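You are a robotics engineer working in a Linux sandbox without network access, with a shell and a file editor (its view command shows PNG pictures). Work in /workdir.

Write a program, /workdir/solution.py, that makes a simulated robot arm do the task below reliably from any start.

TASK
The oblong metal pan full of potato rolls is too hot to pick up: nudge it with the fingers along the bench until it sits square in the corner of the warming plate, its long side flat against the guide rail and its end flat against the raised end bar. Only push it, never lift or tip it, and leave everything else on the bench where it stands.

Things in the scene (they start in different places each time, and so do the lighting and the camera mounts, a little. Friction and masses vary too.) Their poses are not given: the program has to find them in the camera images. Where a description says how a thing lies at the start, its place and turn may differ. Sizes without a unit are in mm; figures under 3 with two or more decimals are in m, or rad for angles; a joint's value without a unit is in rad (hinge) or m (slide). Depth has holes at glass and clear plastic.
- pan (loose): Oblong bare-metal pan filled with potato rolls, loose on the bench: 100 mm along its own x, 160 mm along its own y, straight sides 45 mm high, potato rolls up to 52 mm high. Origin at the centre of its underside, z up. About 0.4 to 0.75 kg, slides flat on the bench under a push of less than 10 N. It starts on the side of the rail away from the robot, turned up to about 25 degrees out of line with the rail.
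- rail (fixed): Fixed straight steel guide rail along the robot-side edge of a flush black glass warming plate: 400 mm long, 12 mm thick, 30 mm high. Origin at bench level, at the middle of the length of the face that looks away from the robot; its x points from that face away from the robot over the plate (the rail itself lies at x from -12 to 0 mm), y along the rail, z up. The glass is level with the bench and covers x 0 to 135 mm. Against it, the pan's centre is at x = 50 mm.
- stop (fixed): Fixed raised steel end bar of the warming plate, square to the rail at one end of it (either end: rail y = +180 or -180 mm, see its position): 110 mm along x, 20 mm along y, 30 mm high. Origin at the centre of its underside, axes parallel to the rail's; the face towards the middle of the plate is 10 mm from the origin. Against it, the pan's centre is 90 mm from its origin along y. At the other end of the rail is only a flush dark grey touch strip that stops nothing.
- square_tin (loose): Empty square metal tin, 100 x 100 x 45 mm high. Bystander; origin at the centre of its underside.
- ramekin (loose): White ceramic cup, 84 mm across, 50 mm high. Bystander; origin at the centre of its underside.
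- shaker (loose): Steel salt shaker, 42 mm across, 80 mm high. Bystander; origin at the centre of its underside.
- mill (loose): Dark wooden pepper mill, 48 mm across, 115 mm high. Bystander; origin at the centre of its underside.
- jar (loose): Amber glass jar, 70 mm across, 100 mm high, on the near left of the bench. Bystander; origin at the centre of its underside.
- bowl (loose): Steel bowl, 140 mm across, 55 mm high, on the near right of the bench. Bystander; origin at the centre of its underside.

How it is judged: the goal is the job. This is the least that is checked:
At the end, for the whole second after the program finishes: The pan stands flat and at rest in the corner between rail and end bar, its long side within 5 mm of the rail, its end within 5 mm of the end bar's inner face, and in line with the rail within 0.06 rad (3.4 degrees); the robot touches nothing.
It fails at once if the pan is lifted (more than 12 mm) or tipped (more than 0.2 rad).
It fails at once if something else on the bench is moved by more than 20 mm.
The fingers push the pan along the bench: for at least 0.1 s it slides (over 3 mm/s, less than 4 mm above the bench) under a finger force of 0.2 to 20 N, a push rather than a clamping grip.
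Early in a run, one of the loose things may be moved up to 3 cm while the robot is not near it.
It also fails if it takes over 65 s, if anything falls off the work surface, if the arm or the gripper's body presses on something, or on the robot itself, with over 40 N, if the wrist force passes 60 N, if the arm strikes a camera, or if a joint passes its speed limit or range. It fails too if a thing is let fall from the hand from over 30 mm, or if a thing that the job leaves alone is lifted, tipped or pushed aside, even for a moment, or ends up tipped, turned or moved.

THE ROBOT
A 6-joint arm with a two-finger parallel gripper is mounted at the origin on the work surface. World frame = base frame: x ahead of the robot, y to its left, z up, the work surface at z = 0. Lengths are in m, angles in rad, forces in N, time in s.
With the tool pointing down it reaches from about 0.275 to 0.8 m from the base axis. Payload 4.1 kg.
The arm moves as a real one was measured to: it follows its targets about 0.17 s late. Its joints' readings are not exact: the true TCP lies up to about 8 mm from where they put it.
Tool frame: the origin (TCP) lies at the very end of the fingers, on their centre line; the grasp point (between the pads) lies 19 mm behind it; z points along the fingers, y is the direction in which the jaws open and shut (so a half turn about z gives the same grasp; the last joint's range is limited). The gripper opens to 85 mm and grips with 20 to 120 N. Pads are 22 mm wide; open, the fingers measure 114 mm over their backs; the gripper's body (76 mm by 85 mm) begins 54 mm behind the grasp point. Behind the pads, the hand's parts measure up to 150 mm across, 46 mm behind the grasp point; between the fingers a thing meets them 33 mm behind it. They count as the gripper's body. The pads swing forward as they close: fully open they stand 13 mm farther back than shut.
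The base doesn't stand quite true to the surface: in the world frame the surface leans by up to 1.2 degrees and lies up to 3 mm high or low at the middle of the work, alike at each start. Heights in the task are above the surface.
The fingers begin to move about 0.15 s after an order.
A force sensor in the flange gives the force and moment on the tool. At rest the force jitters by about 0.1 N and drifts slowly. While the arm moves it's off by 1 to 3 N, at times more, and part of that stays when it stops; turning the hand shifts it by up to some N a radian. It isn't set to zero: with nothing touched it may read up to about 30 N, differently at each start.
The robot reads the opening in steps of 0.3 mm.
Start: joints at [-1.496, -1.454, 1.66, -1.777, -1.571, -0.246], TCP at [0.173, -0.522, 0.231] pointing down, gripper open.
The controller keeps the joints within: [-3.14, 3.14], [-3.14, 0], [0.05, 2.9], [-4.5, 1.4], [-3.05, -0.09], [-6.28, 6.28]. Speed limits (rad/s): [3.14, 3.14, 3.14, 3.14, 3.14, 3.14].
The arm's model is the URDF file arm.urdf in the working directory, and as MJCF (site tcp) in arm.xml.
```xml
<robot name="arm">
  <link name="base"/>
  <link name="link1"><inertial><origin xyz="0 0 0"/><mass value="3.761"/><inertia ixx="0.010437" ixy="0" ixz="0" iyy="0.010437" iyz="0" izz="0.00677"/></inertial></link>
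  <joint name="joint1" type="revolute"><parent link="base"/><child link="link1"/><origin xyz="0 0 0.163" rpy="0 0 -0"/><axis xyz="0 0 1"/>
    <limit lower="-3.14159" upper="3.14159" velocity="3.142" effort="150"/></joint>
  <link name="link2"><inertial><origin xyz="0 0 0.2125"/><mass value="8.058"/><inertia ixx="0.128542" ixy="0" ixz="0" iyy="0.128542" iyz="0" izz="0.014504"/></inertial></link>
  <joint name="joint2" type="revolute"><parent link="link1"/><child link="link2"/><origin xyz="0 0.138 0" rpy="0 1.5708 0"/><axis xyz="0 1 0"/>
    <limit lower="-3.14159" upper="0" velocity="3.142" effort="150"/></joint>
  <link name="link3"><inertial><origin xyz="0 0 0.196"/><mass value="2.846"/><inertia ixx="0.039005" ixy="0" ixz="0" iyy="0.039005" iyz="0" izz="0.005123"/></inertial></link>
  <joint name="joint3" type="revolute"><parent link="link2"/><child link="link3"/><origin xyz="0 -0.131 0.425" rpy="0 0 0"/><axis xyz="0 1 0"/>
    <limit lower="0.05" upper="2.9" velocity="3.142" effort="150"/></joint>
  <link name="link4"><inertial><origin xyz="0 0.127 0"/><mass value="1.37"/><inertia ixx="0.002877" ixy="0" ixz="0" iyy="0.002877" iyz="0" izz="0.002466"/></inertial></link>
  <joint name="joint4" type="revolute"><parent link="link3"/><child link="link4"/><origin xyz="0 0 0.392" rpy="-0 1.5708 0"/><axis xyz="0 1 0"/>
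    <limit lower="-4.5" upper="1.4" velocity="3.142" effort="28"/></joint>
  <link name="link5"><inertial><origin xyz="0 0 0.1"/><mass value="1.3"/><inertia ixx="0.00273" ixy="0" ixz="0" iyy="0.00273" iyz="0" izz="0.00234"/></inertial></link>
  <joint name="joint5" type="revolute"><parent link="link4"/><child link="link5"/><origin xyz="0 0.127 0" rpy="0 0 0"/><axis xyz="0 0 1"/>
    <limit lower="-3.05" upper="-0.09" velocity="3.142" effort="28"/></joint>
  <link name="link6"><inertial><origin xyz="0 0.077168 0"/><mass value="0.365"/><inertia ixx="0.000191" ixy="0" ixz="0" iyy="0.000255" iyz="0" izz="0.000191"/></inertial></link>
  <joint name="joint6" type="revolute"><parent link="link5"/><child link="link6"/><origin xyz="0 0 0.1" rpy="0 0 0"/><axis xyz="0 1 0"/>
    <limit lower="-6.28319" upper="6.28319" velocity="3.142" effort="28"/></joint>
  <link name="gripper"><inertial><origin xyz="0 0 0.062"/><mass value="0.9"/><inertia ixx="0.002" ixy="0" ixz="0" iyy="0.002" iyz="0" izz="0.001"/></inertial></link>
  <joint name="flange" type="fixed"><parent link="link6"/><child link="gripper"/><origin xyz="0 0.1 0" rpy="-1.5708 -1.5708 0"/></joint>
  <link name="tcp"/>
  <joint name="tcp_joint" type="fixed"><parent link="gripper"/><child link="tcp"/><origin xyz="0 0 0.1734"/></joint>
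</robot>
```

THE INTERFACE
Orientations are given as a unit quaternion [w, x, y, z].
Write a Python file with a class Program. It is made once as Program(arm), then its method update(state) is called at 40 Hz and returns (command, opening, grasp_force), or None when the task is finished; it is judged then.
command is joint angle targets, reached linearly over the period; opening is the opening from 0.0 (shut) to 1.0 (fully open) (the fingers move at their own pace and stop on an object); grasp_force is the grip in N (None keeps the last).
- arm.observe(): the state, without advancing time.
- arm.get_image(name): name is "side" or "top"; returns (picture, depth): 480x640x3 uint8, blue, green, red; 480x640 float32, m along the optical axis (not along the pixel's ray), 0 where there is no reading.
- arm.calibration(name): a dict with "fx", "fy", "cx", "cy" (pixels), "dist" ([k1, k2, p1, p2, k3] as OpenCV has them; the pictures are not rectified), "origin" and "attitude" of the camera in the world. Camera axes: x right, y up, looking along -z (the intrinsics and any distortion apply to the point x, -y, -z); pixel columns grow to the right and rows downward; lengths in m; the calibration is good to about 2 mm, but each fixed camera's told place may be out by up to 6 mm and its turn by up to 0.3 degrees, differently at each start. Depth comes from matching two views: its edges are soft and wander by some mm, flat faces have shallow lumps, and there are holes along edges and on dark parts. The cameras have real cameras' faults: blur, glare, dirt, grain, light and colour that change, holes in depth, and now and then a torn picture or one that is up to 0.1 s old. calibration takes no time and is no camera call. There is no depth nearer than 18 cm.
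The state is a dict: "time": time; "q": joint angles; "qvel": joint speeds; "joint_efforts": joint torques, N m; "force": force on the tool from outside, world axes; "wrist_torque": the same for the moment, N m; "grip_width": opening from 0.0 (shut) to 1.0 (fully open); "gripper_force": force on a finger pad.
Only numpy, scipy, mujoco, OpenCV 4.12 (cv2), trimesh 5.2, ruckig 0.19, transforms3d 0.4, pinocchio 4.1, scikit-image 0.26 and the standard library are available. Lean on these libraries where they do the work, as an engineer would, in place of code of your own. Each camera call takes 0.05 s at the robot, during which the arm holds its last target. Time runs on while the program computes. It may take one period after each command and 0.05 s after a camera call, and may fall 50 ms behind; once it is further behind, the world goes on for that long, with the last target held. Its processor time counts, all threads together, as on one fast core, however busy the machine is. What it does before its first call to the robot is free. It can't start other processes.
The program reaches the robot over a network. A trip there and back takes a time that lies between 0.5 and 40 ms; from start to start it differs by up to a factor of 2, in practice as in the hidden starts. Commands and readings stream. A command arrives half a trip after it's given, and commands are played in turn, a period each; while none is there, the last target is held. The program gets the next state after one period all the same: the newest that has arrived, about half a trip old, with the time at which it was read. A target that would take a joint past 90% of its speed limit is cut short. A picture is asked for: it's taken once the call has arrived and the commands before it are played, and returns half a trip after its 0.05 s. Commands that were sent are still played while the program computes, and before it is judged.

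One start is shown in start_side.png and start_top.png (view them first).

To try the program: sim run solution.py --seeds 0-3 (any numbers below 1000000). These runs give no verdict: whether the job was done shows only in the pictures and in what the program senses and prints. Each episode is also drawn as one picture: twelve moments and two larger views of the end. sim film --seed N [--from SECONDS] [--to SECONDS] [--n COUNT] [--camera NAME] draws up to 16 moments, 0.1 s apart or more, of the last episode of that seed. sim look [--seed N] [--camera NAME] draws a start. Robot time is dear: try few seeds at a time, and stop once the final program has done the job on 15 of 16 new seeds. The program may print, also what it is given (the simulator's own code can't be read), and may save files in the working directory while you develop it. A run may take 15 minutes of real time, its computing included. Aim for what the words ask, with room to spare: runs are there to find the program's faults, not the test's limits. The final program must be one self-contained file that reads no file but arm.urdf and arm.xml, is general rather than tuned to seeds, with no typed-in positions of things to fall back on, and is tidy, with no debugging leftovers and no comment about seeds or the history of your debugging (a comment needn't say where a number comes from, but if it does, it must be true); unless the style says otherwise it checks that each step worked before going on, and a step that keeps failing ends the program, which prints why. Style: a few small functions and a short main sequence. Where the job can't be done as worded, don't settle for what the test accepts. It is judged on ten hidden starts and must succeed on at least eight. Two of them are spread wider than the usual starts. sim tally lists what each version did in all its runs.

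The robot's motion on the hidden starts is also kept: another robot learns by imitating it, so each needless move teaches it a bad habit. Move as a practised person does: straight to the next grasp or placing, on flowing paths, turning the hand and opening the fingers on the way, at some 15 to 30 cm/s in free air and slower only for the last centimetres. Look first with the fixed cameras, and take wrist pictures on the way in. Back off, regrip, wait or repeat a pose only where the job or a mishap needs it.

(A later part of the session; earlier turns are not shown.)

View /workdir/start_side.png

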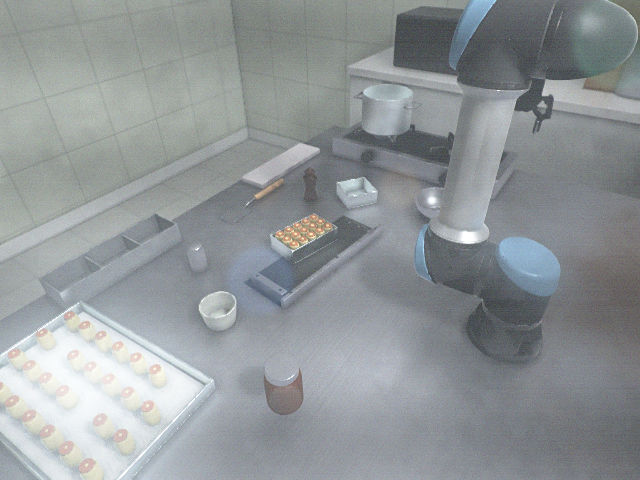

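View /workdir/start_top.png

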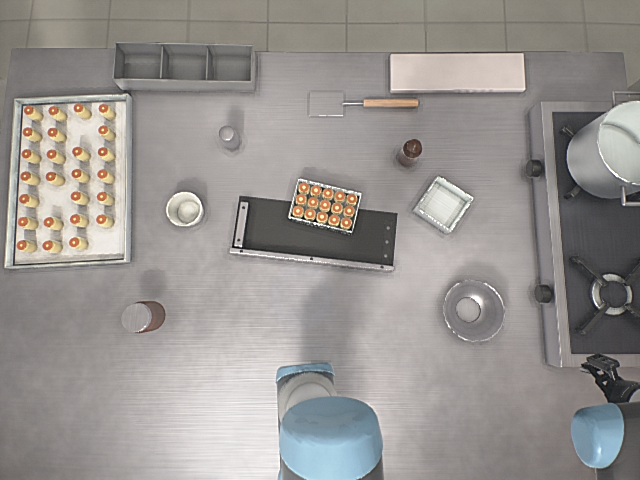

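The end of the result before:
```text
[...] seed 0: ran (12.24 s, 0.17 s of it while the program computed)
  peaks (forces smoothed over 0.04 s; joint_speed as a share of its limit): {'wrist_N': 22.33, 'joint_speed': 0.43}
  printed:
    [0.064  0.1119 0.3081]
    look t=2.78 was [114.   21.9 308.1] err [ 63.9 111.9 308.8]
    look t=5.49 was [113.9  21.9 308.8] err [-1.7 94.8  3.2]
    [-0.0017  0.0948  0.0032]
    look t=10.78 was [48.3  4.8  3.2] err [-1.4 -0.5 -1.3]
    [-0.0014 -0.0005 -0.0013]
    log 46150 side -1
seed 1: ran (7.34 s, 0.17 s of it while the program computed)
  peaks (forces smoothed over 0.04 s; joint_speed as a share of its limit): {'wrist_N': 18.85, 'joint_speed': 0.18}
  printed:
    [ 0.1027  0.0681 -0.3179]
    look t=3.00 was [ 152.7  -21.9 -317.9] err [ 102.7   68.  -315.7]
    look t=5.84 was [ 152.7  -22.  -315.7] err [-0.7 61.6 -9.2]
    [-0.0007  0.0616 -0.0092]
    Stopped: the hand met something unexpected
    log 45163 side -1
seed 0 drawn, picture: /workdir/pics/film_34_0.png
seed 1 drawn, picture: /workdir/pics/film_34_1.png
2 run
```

```bash
cd /workdir; python3 -c "import matplotlib; print('mpl')"; cat > pl.py <<'E'
import pickle,sys,numpy as np,solution as S
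np.set_printoptions(precision=1,suppress=True,linewidth=200)
d=pickle.load(open(f'logs/{sys.argv[1]}.pkl','rb')); L=d['log']; r=d['rail']
a,b,k=float(sys.argv[2]),float(sys.argv[3]),int(sys.argv[4])
for l in L[(L[:,0]>a)&(L[:,0]<b)][::k]:
    f=l[11:14]-l[14:17]
    print('%.2f'%l[0],np.r_[S.relative(r,l[1:4]),l[4:6]]*1000,np.r_[S.relative(r,l[6:9]),l[9]]*1000,np.r_[S.turned(f[:2],-r[2]),f[2]])
E
python3 pl.py 46150 2.5 11 2; echo; python3 pl.py 45163 5.3 11 1
```

View /workdir/pics/film_34_0.png

```text
2.51 [ 95.4 -95.3 -45.  136.2  85. ] [127.3 -48.9  68.2 122.8] [-10.1  -6.6  -1.4]
2.56 [103.2 -84.2 -17.6 133.   85. ] [135.2 -37.9  95.6 119.7] [-9.2 -5.3  0.8]
2.61 [111.1 -73.1   9.9 129.9  85. ] [143.  -26.8 123.  116.5] [-9.3 -6.2 -0.7]
2.66 [118.9 -62.   37.3 126.7  85. ] [150.8 -15.7 150.4 113.3] [-9.2 -5.6 -0.2]
2.71 [126.8 -51.   64.7 123.5  85. ] [158.7  -4.7 177.8 110.1] [-9.9 -4.9 -1.5]
2.76 [134.6 -39.9  92.1 120.3  85. ] [166.5   6.4 205.3 106.9] [-8.4 -3.8 -1.8]
2.89 [154.8 -11.2 162.9 112.1  85. ] [174.3  17.4 232.4 103.7] [ 1.  -1.6  1.1]
2.94 [159.7  -3.8 180.7 109.9  85. ] [181.5  27.6 257.7 100.1] [0.7 0.  0.2]
2.99 [164.    2.5 196.  108.   85. ] [187.5  36.1 278.9  95.9] [-1.2 -4.2  0.9]
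3.04 [169.3   9.7 214.2 105.9  85. ] [191.9  42.3 294.3  90.5] [-1.3 -2.5  2.4]
3.09 [175.2  17.8 234.4 103.2  85. ] [194.4  46.  303.5  84.1] [-1.  -0.1  1.6]
3.14 [180.9  25.9 254.3  99.7  85. ] [195.5  47.6 307.5  76.7] [-0.5 -2.2  1.3]
3.19 [185.9  33.  271.8  95.3  85. ] [195.8  48.  308.6  68.8] [-0.3 -2.9  1.8]
3.24 [189.7  38.6 285.4  89.9  85. ] [195.8  48.  308.7  60.7] [ 0.4 -2.3  1.7]
3.29 [192.3  42.5 294.9  83.6  85. ] [195.8  48.  308.8  52.6] [-0.2 -2.2  0.8]
3.34 [193.9  44.9 300.8  76.6  85. ] [195.8  48.  308.8  44.5] [-0.2 -3.4  0.5]
3.39 [194.8  46.3 304.4  69.   85. ] [195.6  48.  308.8  36.6] [-1.4 -3.1  1.4]
3.44 [195.3  47.1 306.3  61.3  85. ] [195.   47.8 308.8  29.6] [-1.  -2.8  1.8]
3.49 [195.6  47.5 307.4  53.4  85. ] [193.6  47.3 308.8  24.2] [-0.9 -1.8  0.1]
3.54 [195.6  47.7 308.   45.6  85. ] [191.2  46.5 308.8  20.6] [-0.  -3.  -1.2]
3.59 [195.2  47.6 308.3  38.3  85. ] [187.8  45.5 308.8  18.7] [-1.  -2.2  0.2]
3.64 [194.2  47.4 308.5  32.   85. ] [183.9  44.2 308.3  18.1] [-1.2 -3.2 -1.3]
3.69 [192.5  46.9 308.6  26.9  85. ] [179.7  42.6 305.5  18. ] [-0.5 -3.3  0.1]
3.74 [190.   46.2 308.7  23.2  85. ] [175.6  40.8 297.2  18. ] [-0.7 -3.2 -0.2]
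3.79 [187.   45.2 308.1  20.9  85. ] [171.9  38.5 281.2  18. ] [-0.3 -3.3  0.5]
3.84 [183.5  43.9 305.7  19.6  85. ] [168.4  35.8 256.8  18. ] [-0.2 -2.5  0.7]
3.89 [179.8  42.4 300.   18.8  85. ] [165.2  32.7 225.7  18. ] [-0.2 -2.3 -0.3]
3.94 [176.3  40.4 289.   18.5  85. ] [162.1  29.4 190.6  18. ] [-0.4 -1.   0.3]
3.99 [172.8  38.2 271.7  18.4  85. ] [159.   26.  154.4  18. ] [-0.3 -0.1  2. ]
4.04 [169.4  35.5 248.5  18.4  85. ] [155.9  22.6 118.1  18. ] [ 0.8 -1.6  2.7]
4.09 [166.1  32.6 220.4  18.3  85. ] [152.8  19.3  83.1  18. ] [ 1.1 -1.7  2.1]
4.14 [162.9  29.5 188.9  18.3  85. ] [149.6  16.1  52.   18. ] [ 1.2 -2.7  1. ]
4.19 [159.7  26.2 155.7  18.2  85. ] [146.2  13.3  27.6  18. ] [ 1.8 -1.8  1.6]
4.24 [156.6  23.  122.2  18.2  85. ] [142.4  10.8  11.5  18. ] [ 1.5 -1.2  2.2]
4.29 [153.4  19.8  90.6  18.2  85. ] [138.6   8.8   3.3  18. ] [ 0.7 -0.1  1. ]
4.34 [150.   16.8  63.   18.1  85. ] [134.9   7.1   0.4  18. ] [ 0.6 -0.7 -0.2]
4.39 [146.5  14.   41.   18.1  85. ] [131.8   5.9  -0.   18. ] [0.2 0.8 0.1]
4.44 [142.8  11.6  25.2  18.1  85. ] [129.4   5.2  -0.   18. ] [1.5 0.  0.1]
4.49 [139.2   9.6  14.8  18.   85. ] [127.7   4.8  -0.   18. ] [ 1.1  1.  -0.5]
4.54 [135.9   8.    8.5  18.   85. ] [126.6   4.6  -0.   18. ] [ 1.3  1.2 -0.6]
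4.59 [133.    6.7   4.8  18.   85. ] [125.6   4.6  -0.   18. ] [ 1.4  0.4 -1. ]
4.64 [130.7   5.9   2.6  18.   85. ] [124.7   4.6  -0.   18. ] [ 1.5  0.3 -0.5]
4.69 [128.9   5.3   1.4  18.   85. ] [123.8   4.6  -0.   18. ] [ 0.8 -0.3 -0.2]
4.74 [127.4   5.    0.8  18.   85. ] [122.9   4.6  -0.   18. ] [ 1.3 -0.1 -0.3]
4.79 [126.2   4.8   0.4  18.   85. ] [122.    4.6  -0.   18. ] [ 1.1 -0.1 -0.9]
4.84 [125.1   4.7   0.2  18.   85. ] [121.1   4.6  -0.   18. ] [ 1.3  0.2 -0.5]
4.89 [124.1   4.7   0.1  18.   85. ] [120.2   4.6  -0.   18. ] [ 1.6  0.2 -0.8]
4.94 [123.1   4.6   0.   18.   85. ] [119.3   4.6  -0.   18. ] [ 1.7  0.5 -0.4]
4.99 [122.2   4.6   0.   18.   85. ] [118.4   4.6  -0.   18. ] [ 1.8  0.  -0.6]
5.04 [121.3   4.6   0.   18.   85. ] [117.5   4.6  -0.   18. ] [ 1.3 -0.4 -0.9]
5.09 [120.4   4.6   0.   18.   85. ] [116.6   4.6  -0.   18. ] [ 1.2  0.2 -1.1]
5.14 [119.5   4.6  -0.   18.   85. ] [115.7   4.6  -0.   18. ] [ 0.8 -0.4 -1.6]
5.19 [118.6   4.6   0.   18.   85. ] [114.8   4.6  -0.   18. ] [ 1.1 -0.9 -0.5]
5.24 [117.7   4.6   0.   18.   85. ] [113.9   4.6  -0.   18. ] [ 1.5 -0.4 -0.3]
5.29 [116.8   4.6  -0.   18.   85. ] [113.    4.6  -0.   18. ] [ 1.6 -0.3 -0.5]
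5.34 [115.9   4.6   0.   18.   85. ] [112.1   4.6  -0.   18. ] [ 1.4  0.1 -0.5]
5.39 [115.    4.6  -0.   18.   85. ] [111.2   4.6  -0.   18. ] [ 1.1  0.5 -0.8]
5.44 [114.2   4.7   0.1  18.   85. ] [110.3   4.6  -0.   18. ] [ 8.5  2.  -2. ]
5.49 [113.9   4.8   0.5  18.3  85. ] [114.1   4.8  -0.   18.2] [13.1  2.8 -2.3]
5.62 [113.9   4.9   0.8  18.7  85. ] [114.3   4.9  -0.   18.2] [10.1  1.9 -3.2]
5.67 [114.    4.9   0.5  18.5  85. ] [115.2   5.7  -0.   18.2] [ 7.3  1.3 -2.7]
5.72 [114.1   4.9   0.4  18.3  85. ] [117.2   7.3  -0.   18.2] [ 4.6  0.2 -2.4]
5.78 [114.2   5.    0.1  18.2  85. ] [120.5  10.1   0.1  18.1] [ 0.4 -0.6  0.7]
5.83 [114.8   5.5  -0.1  18.2  84.8] [124.9  14.1   2.4  18.1] [ 0.1 -0.5  0.4]
5.88 [116.2   6.6  -0.1  18.3  84.6] [129.7  19.1  11.4  18.1] [ 0.2 -0.8  0.9]
5.92 [118.5   8.5   0.2  18.3  83.8] [133.8  25.   32.2  18. ] [ 0.3 -0.5  1.6]
5.97 [121.7  11.3   2.4  18.3  82.4] [136.8  31.7  67.4  18. ] [ 0.3 -1.   1.3]
6.03 [125.5  15.1   9.2  18.2  80.6] [138.5  38.9 116.2  18. ] [-0.2  0.   1.4]
6.08 [129.3  19.9  23.4  18.2  78.4] [139.5  46.6 174.4  18. ] [-0.1  0.4  0.8]
6.12 [132.6  25.5  47.9  18.1  75.8] [140.1  54.4 236.8  18. ] [-0.1 -0.6  0.7]
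6.17 [135.3  31.8  83.4  18.1  73.4] [140.6  62.3 300.   18. ] [-0.8 -1.9  2.4]
6.22 [137.2  38.8 128.4  18.   70.7] [141.1  70.2 363.2  18. ] [-1.1 -3.6  0.9]
6.28 [138.6  46.1 180.5  18.   68. ] [141.6  78.1 426.4  18. ] [-2.  -2.5  0.7]
6.33 [139.6  53.7 237.3  17.9  65.4] [141.8  85.6 490.4  18. ] [-1.9 -3.8  2.4]
6.38 [140.4  61.4 296.7  17.9  62.7] [141.4  92.3 556.   18. ] [-0.1 -3.2 -0. ]
6.42 [141.   69.2 358.   18.   60.3] [140.   98.  623.8  18. ] [-2.4 -4.  -0.8]
6.47 [141.3  76.7 420.7  17.9  57.6] [137.7 102.5 694.   18. ] [-1.9 -4.1  0.9]
6.53 [141.3  83.9 485.   17.9  55.2] [134.7 106.  766.2  18. ] [-1.6 -6.6  0.2]
6.58 [140.5  90.3 551.   17.9  53.1] [131.1 109.1 839.5  18. ] [-1.8 -6.   0.6]
6.62 [139.1  95.8 619.   17.8  51.5] [127.4 111.9 913.2  18. ] [-1.3 -6.   0.9]
6.67 [136.8 100.5 688.8  17.8  50.7] [123.8 114.7 986.8  18. ] [-0.2 -6.9  1.2]
6.72 [134.1 104.4 760.   17.9  50.1] [ 120.1  117.6 1060.5   18. ] [ 0.6 -7.6  1.5]
6.78 [130.9 108.  832.2  17.9  49.9] [ 116.2  120.3 1132.9   18. ] [-0.6 -8.9  0.2]
6.83 [127.6 111.2 905.   17.9  49.9] [ 112.   122.6 1201.6   18. ] [ 1.5 -9.3  0.8]
6.88 [124.  114.2 977.9  18.   49.9] [ 106.9  124.2 1263.8   18. ] [ 1.2 -9.9  2.2]
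6.92 [ 120.3  117.  1050.1   18.    49.9] [ 100.9  125.  1317.9   18. ] [ -0.8 -10.    1.9]
6.97 [ 116.3  119.6 1119.9   18.    49.9] [  94.   125.  1364.5   18. ] [  1.4 -10.6   1.4]
7.03 [ 111.7  121.6 1185.6   18.    49.9] [  86.4  124.4 1406.    18. ] [  2.1 -12.    0.7]
7.08 [ 106.4  123.  1245.7   18.    49.9] [  78.7  123.6 1445.    18. ] [ 1.2 -2.1  0.3]
7.12 [ 100.4  123.8 1299.7   18.    49.9] [  71.1  122.6 1482.3   18. ] [ 0.6 -2.1  0.9]
7.17 [  93.8  124.  1348.5   18.    49.9] [  64.3  121.2 1515.5   18. ] [ 0.9 -2.2 -0.1]
7.22 [  86.7  123.7 1392.9   18.    49.9] [  59.   119.2 1541.4   18. ] [ 2.1 -3.  -0.9]
7.28 [  79.5  123.1 1433.9   18.1   49.9] [  55.5  116.3 1558.5   18. ] [ 2.  -4.1 -1.7]
7.33 [  72.6  122.1 1470.6   18.    49.9] [  53.6  112.6 1567.3   18. ] [ 3.1 -2.9 -0.8]
7.38 [  66.6  120.6 1501.7   18.1   49.9] [  52.8  108.3 1570.3   18. ] [ 3.  -3.3 -0.8]
7.42 [  61.7  118.4 1526.1   18.1   49.9] [  52.6  103.9 1570.8   18. ] [ 1.2 -3.3 -0.7]
7.47 [  58.2  115.5 1543.5   18.1   49.9] [  52.5   99.3 1570.8   18. ] [ 2.3 -3.2 -0.8]
7.53 [  55.9  112.  1554.8   18.1   49.9] [  52.3   94.8 1570.8   18. ] [ 2.9 -3.2 -0.9]
7.58 [  54.5  108.1 1561.7   18.    49.9] [  52.2   90.3 1570.8   18. ] [ 3.3 -3.4 -1.8]
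7.62 [  53.6  104.  1565.7   18.    49.9] [  52.1   85.8 1570.8   18. ] [ 2.6 -3.9 -2. ]
7.67 [  53.1   99.6 1567.9   18.    49.9] [  51.9   81.2 1570.8   18. ] [ 2.1 -4.2 -1.1]
7.72 [  52.8   95.4 1569.4   18.    49.9] [  51.8   76.7 1570.8   18. ] [ 1.4 -3.  -1.7]
7.78 [  52.5   90.9 1570.1   18.1   49.9] [  51.7   72.2 1570.8   18. ] [ 4.7 -2.1 -1.3]
7.83 [  52.4   86.4 1570.5   18.1   49.9] [  51.5   67.6 1570.8   18. ] [ 4.8 -2.1 -1.4]
7.88 [  52.2   81.9 1570.7   18.1   49.9] [  51.4   63.1 1570.8   18. ] [ 4.9 -1.6 -0.4]
7.92 [  52.1   77.4 1570.8   18.1   49.9] [  51.3   58.6 1570.8   18. ] [ 4.3 -1.4 -0. ]
7.97 [  51.9   72.9 1570.9   18.1   49.9] [  51.1   54.1 1570.8   18. ] [ 4.1 -3.1 -1. ]
8.03 [  51.8   68.4 1570.9   18.1   49.9] [  51.    49.5 1570.8   18. ] [ 4.7 -2.5 -1.7]
8.07 [  51.7   63.8 1571.    18.1   49.9] [  50.9   45.  1570.8   18. ] [ 4.7 -1.5 -1.1]
8.12 [  51.5   59.3 1571.    18.1   49.9] [  50.7   40.5 1570.8   18. ] [ 4.  -2.6 -0.3]
8.18 [  51.4   54.8 1571.    18.1   49.9] [  50.6   36.  1570.8   18. ] [ 3.9 -2.1 -0.5]
8.22 [  51.3   50.3 1571.    18.1   49.9] [  50.5   31.5 1570.8   18. ] [ 4.1 -2.3  0.3]
8.28 [  51.1   45.7 1571.    18.1   49.9] [  50.3   27.2 1570.8   18. ] [ 5.1 -2.4 -0.7]
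8.32 [  51.    41.2 1571.    18.1   49.9] [  50.2   23.5 1570.8   18. ] [ 5.1 -4.3  0.1]
8.38 [  50.9   36.7 1571.    18.1   49.9] [  50.2   20.6 1570.8   18. ] [ 4.5 -3.8 -1. ]
8.43 [  50.7   32.4 1570.9   18.1   49.9] [  50.1   18.5 1570.8   18. ] [ 4.6 -3.3 -0.2]
8.47 [  50.6   28.5 1570.9   18.1   49.9] [  50.1   17.1 1570.8   18. ] [ 4.2 -3.5 -0.3]
8.53 [  50.5   25.  1570.8   18.1   49.9] [  50.1   16.1 1570.8   18. ] [ 4.2 -2.4 -1.2]
8.57 [  50.4   22.2 1570.8   18.1   49.9] [  50.1   15.2 1570.8   18. ] [ 4.7 -3.4 -1.5]
8.62 [  50.4   20.  1570.8   18.1   49.9] [  50.1   14.3 1570.8   18. ] [ 4.8 -4.1 -1.4]
8.68 [  50.3   18.3 1570.8   18.1   49.9] [  50.1   13.4 1570.8   18. ] [ 4.8 -3.3 -1.4]
8.72 [  50.3   16.9 1570.8   18.1   49.9] [  50.1   12.5 1570.8   18. ] [ 5.5 -2.6 -0.6]
8.78 [  50.3   15.8 1570.9   18.1   49.9] [  50.1   11.6 1570.8   18. ] [ 6.1 -2.6 -1.2]
8.82 [  50.3   14.7 1570.9   18.1   49.9] [  50.1   10.7 1570.8   18. ] [ 4.9 -2.4 -1.7]
8.88 [  50.3   13.7 1570.9   18.1   49.9] [  50.1    9.8 1570.8   18. ] [ 4.8 -2.7 -1.6]
8.93 [  50.3   12.8 1571.    18.1   49.9] [  50.1    8.9 1570.8   18. ] [ 4.7 -2.8 -0.5]
8.97 [  50.3   11.9 1571.    18.1   49.9] [  50.1    8.  1570.8   18. ] [ 5.  -3.5 -0.5]
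9.03 [  50.3   11.  1571.    18.1   49.9] [  50.1    7.1 1570.8   18. ] [ 4.6 -3.1 -0.5]
9.07 [  50.3   10.  1571.    18.1   49.9] [  50.1    6.2 1570.8   18. ] [ 4.7 -3.3 -0.8]
9.12 [  50.3    9.1 1571.    18.1   49.9] [  50.1    5.3 1570.8   18. ] [ 4.8 -2.8 -0.5]
9.18 [  50.3    8.2 1571.    18.1   49.9] [  50.1    4.4 1570.8   18. ] [ 4.8 -2.8 -0.8]
9.22 [  50.3    7.4 1571.    18.1   49.9] [  50.1    3.5 1570.8   18. ] [ 4.7 -3.1 -1.3]
9.28 [  50.3    6.4 1571.    18.1   49.9] [  50.1    2.6 1570.8   18. ] [ 4.9 -2.5 -0.3]
9.32 [  50.3    5.5 1571.    18.1   49.9] [  50.1    1.7 1570.8   18. ] [ 5.  -2.4 -0.8]
9.38 [  50.3    4.6 1571.    18.1   49.9] [  50.1    0.8 1570.8   18. ] [ 5.3 -2.4 -0.9]
9.43 [  50.3    3.7 1571.    18.1   49.9] [  50.1   -0.1 1570.8   18. ] [ 4.9 -2.5 -0.6]
9.47 [  50.3    2.8 1571.    18.1   49.9] [  50.1   -1.  1570.8   18. ] [ 5.1 -2.9 -0.8]
9.53 [  50.3    1.9 1571.    18.1   49.9] [  50.1   -1.9 1570.8   18. ] [ 5.2 -2.6 -1.5]
9.57 [  50.3    1.  1571.    18.1   49.9] [  50.1   -2.8 1570.8   18. ] [ 5.1 -2.7 -1.2]
9.62 [  50.3    0.3 1571.1   18.1   49.9] [  50.1   -3.7 1570.8   18. ] [5.8 4.5 0.1]
9.68 [  50.3    0.1 1571.8   18.    49.9] [  50.3    0.1 1570.8   18. ] [ 4.9 10.6  2.3]
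9.72 [  50.3   -0.1 1572.5   18.    49.9] [  50.3    0.2 1570.8   18.1] [ 4.4 18.   3.4]
9.78 [  50.3    0.1 1573.    18.1   49.9] [  50.3    0.8 1570.8   18.5] [ 4.1 16.1  3.8]
9.82 [  50.3    0.3 1572.7   18.1   49.9] [  50.3    2.3 1570.8   19.6] [4.7 9.1 1.3]
9.88 [  50.3    0.5 1572.3   18.1   49.9] [  50.3    5.3 1570.8   21.7] [ 4.9  3.2 -1.4]
9.93 [  50.2    0.7 1571.6   18.3   49.9] [  50.2    9.9 1570.8   25. ] [ 3.8 -3.5 -2.4]
9.97 [  50.2    1.6 1571.    19.1   49.9] [  50.3   15.6 1570.8   29.5] [ 2.2 -5.3 -1.2]
10.03 [  50.2    3.6 1570.7   20.5   49.9] [  50.8   21.2 1570.8   35.4] [ 2.6 -4.1 -2.9]
10.07 [  50.2    6.9 1570.5   22.8   49.9] [  51.8   25.8 1570.8   43.1] [ 2.9 -4.1 -1.7]
10.12 [  50.3   11.  1570.5   26.2   49.9] [  53.7   28.8 1570.8   52.7] [ 3.4 -3.9 -2.6]
10.18 [  50.6   15.7 1570.6   30.8   49.9] [  56.2   30.4 1570.8   64.1] [ 2.5 -3.8 -1.8]
10.22 [  51.3   20.2 1570.7   36.9   49.9] [  59.3   30.9 1570.8   76.8] [ 1.  -3.5 -1.5]
10.28 [  52.6   23.9 1570.9   44.6   49.9] [  62.6   31.  1570.8   90. ] [ 1.7 -5.3 -1.8]
10.32 [  54.6   26.7 1571.    53.9   49.9] [  65.9   31.  1570.8  103.3] [ 3.6 -4.  -1.9]
10.38 [  57.1   28.5 1571.1   64.7   49.9] [  69.3   31.  1570.8  116.6] [ 3.  -4.7 -2.4]
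10.43 [  60.    29.5 1571.1   76.5   49.9] [  72.5   31.  1570.8  129.5] [ 3.5 -3.9 -1.1]
10.47 [  63.2   30.1 1571.    89.    49.9] [  75.3   31.  1570.8  140.9] [ 3.9 -4.  -0.5]
10.53 [  66.4   30.5 1570.9  101.8   49.9] [  77.6   31.  1570.8  149.9] [ 3.3 -5.1 -0. ]
10.57 [  69.6   30.7 1570.9  114.4   49.9] [  79.    31.  1570.8  155.8] [ 3.2 -5.2  0.3]
10.62 [  72.6   30.8 1570.9  126.4   49.9] [  79.8   31.  1570.8  158.8] [ 4.9 -5.3 -0. ]
10.68 [  75.2   30.8 1570.9  136.8   49.9] [  80.1   31.  1570.8  159.8] [ 4.  -5.1  1.8]
10.72 [  77.1   30.8 1570.8  145.2   49.9] [  80.1   31.  1570.8  160. ] [ 4.3 -5.   0.6]
10.78 [  78.5   30.9 1570.9  151.1   49.9] [  80.1   31.  1570.8  160. ] [ 2.5 -5.6  0.6]

5.32 [126.  -31.6  -0.3  18.   85. ] [122.  -31.7   0.   18. ] [ 0.9  4.  -1. ]
5.34 [125.5 -31.6  -0.2  18.   85. ] [121.6 -31.7   0.   18. ] [ 0.9  3.8 -1.6]
5.37 [124.9 -31.6  -0.2  18.   85. ] [121.1 -31.7   0.   18. ] [ 1.1  3.9 -1.3]
5.39 [124.4 -31.7  -0.1  18.   85. ] [120.7 -31.7   0.   18. ] [ 0.8  3.9 -1.9]
5.42 [123.9 -31.7  -0.1  18.   85. ] [120.2 -31.7   0.   18. ] [ 1.3  3.7 -1.8]
5.44 [123.5 -31.7  -0.1  18.   85. ] [119.8 -31.7   0.   18. ] [ 1.3  3.6 -1.4]
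5.47 [123.  -31.7  -0.1  18.   85. ] [119.3 -31.7   0.   18. ] [ 0.9  3.9 -1.4]
5.49 [122.5 -31.7  -0.   18.   85. ] [118.9 -31.7   0.   18. ] [ 1.4  3.7 -1.7]
5.52 [122.1 -31.7  -0.   18.   85. ] [118.4 -31.7   0.   18. ] [ 1.2  3.7 -1. ]
5.54 [121.6 -31.7   0.   18.   85. ] [118.  -31.7   0.   18. ] [ 1.9  3.8 -1.1]
5.57 [121.1 -31.7   0.   18.   85. ] [117.5 -31.7   0.   18. ] [ 2.1  4.1 -1. ]
5.59 [120.7 -31.7  -0.   18.   85. ] [117.1 -31.7   0.   18. ] [ 1.4  4.1 -1.7]
5.62 [120.2 -31.7   0.   18.   85. ] [116.6 -31.7   0.   18. ] [ 0.9  4.3 -1.6]
5.64 [119.8 -31.7   0.   18.   85. ] [116.2 -31.7   0.   18. ] [ 1.4  3.9 -1.9]
5.67 [119.3 -31.7   0.   18.   85. ] [115.7 -31.7   0.   18. ] [ 0.8  3.6 -1.6]
5.69 [118.9 -31.7   0.   18.   85. ] [115.3 -31.7   0.   18. ] [ 0.8  3.8 -1.8]
5.72 [118.4 -31.7   0.   18.   85. ] [114.8 -31.7   0.   18. ] [ 0.7  4.  -2. ]
5.74 [118.  -31.7   0.   18.   85. ] [114.4 -31.7   0.   18. ] [ 0.9  4.2 -1.5]
5.77 [117.5 -31.7   0.   18.   85. ] [113.9 -31.7   0.   18. ] [ 1.9  3.4 -2.4]
5.79 [117.3 -31.8  -0.1  18.1  85. ] [113.5 -31.7   0.   18. ] [ 7.7  2.1 -3.5]
5.82 [117.1 -31.9  -0.3  18.2  85. ] [117.1 -31.9   0.   18.2] [12.5  3.  -4.7]
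5.84 [117.  -31.9  -0.4  18.4  85. ] [117.1 -31.9   0.   18.2] [16.8  3.3 -4.5]
5.94 [117.2 -31.9  -0.5  18.9  85. ] [117.2 -31.9   0.   18.9] [15.1  4.5 -4.3]
5.97 [117.2 -31.9  -0.4  18.8  85. ] [117.2 -31.9   0.   18.9] [12.1  4.8 -4.3]
Traceback (most recent call last):
  File "<string>", line 1, in <module>
    import matplotlib; print('mpl')
    ^^^^^^^^^^^^^^^^^
ModuleNotFoundError: No module named 'matplotlib'
```

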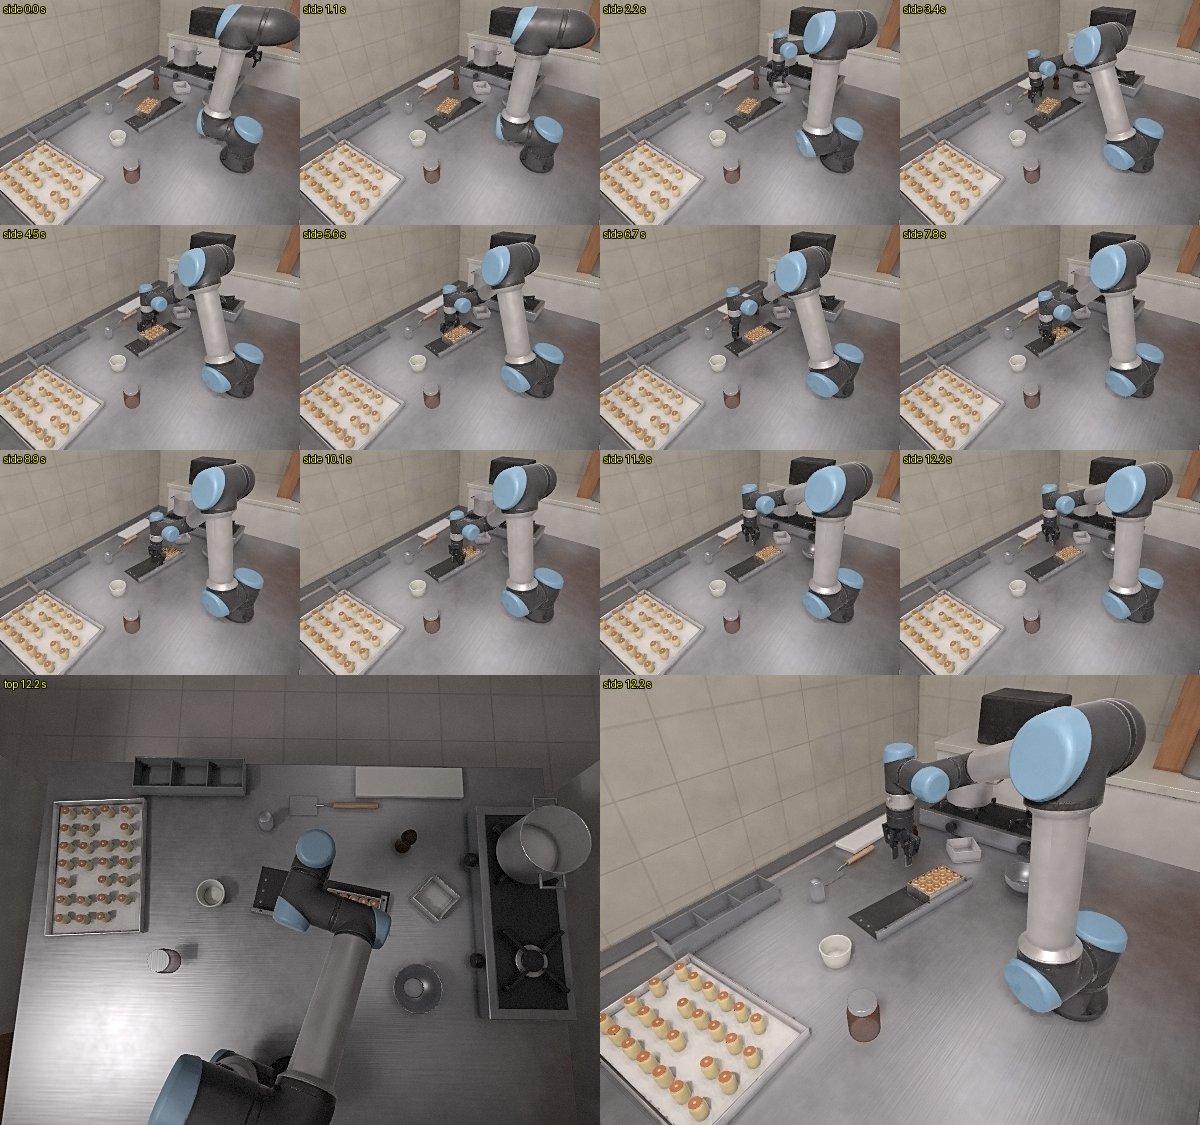

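```bash
cd /workdir; cat > v4.py <<'E'
import pickle,glob,cv2,numpy as np,solution as S
class A:
    def __init__(s,d,k): s.d=d;s.k=k
    def calibration(s,n): return s.d[n+'_cal']
    def get_image(s,n): return s.d[n][s.k]
L=[]
for p in ('p29','p15','p9_','p7_'):
    d=pickle.load(open(glob.glob(f'data/{p}*')[0],'rb')); s=S.Scene(A(d,0)); s.survey(); row=[]
    for c in (s.top,s.side):
        col,h=c.overhead(S.grid((*s.pan[:2],.11,.13),.001),.047)
        w=(col[...,2]-col[...,0])/(cv2.blur(col.sum(-1),(9,9))+60); w-=np.median(w)
        j=lambda a:cv2.applyColorMap(np.clip(np.nan_to_num(a)*255,0,255).astype('u1'),cv2.COLORMAP_JET)
        row+=[col.astype('u1'),j(w/.2+.2),j(h/.08+.1)]
    L.append(np.hstack(row))
cv2.imwrite('b.png',np.vstack(L))
E
python3 v4.py
```

View /workdir/b.png

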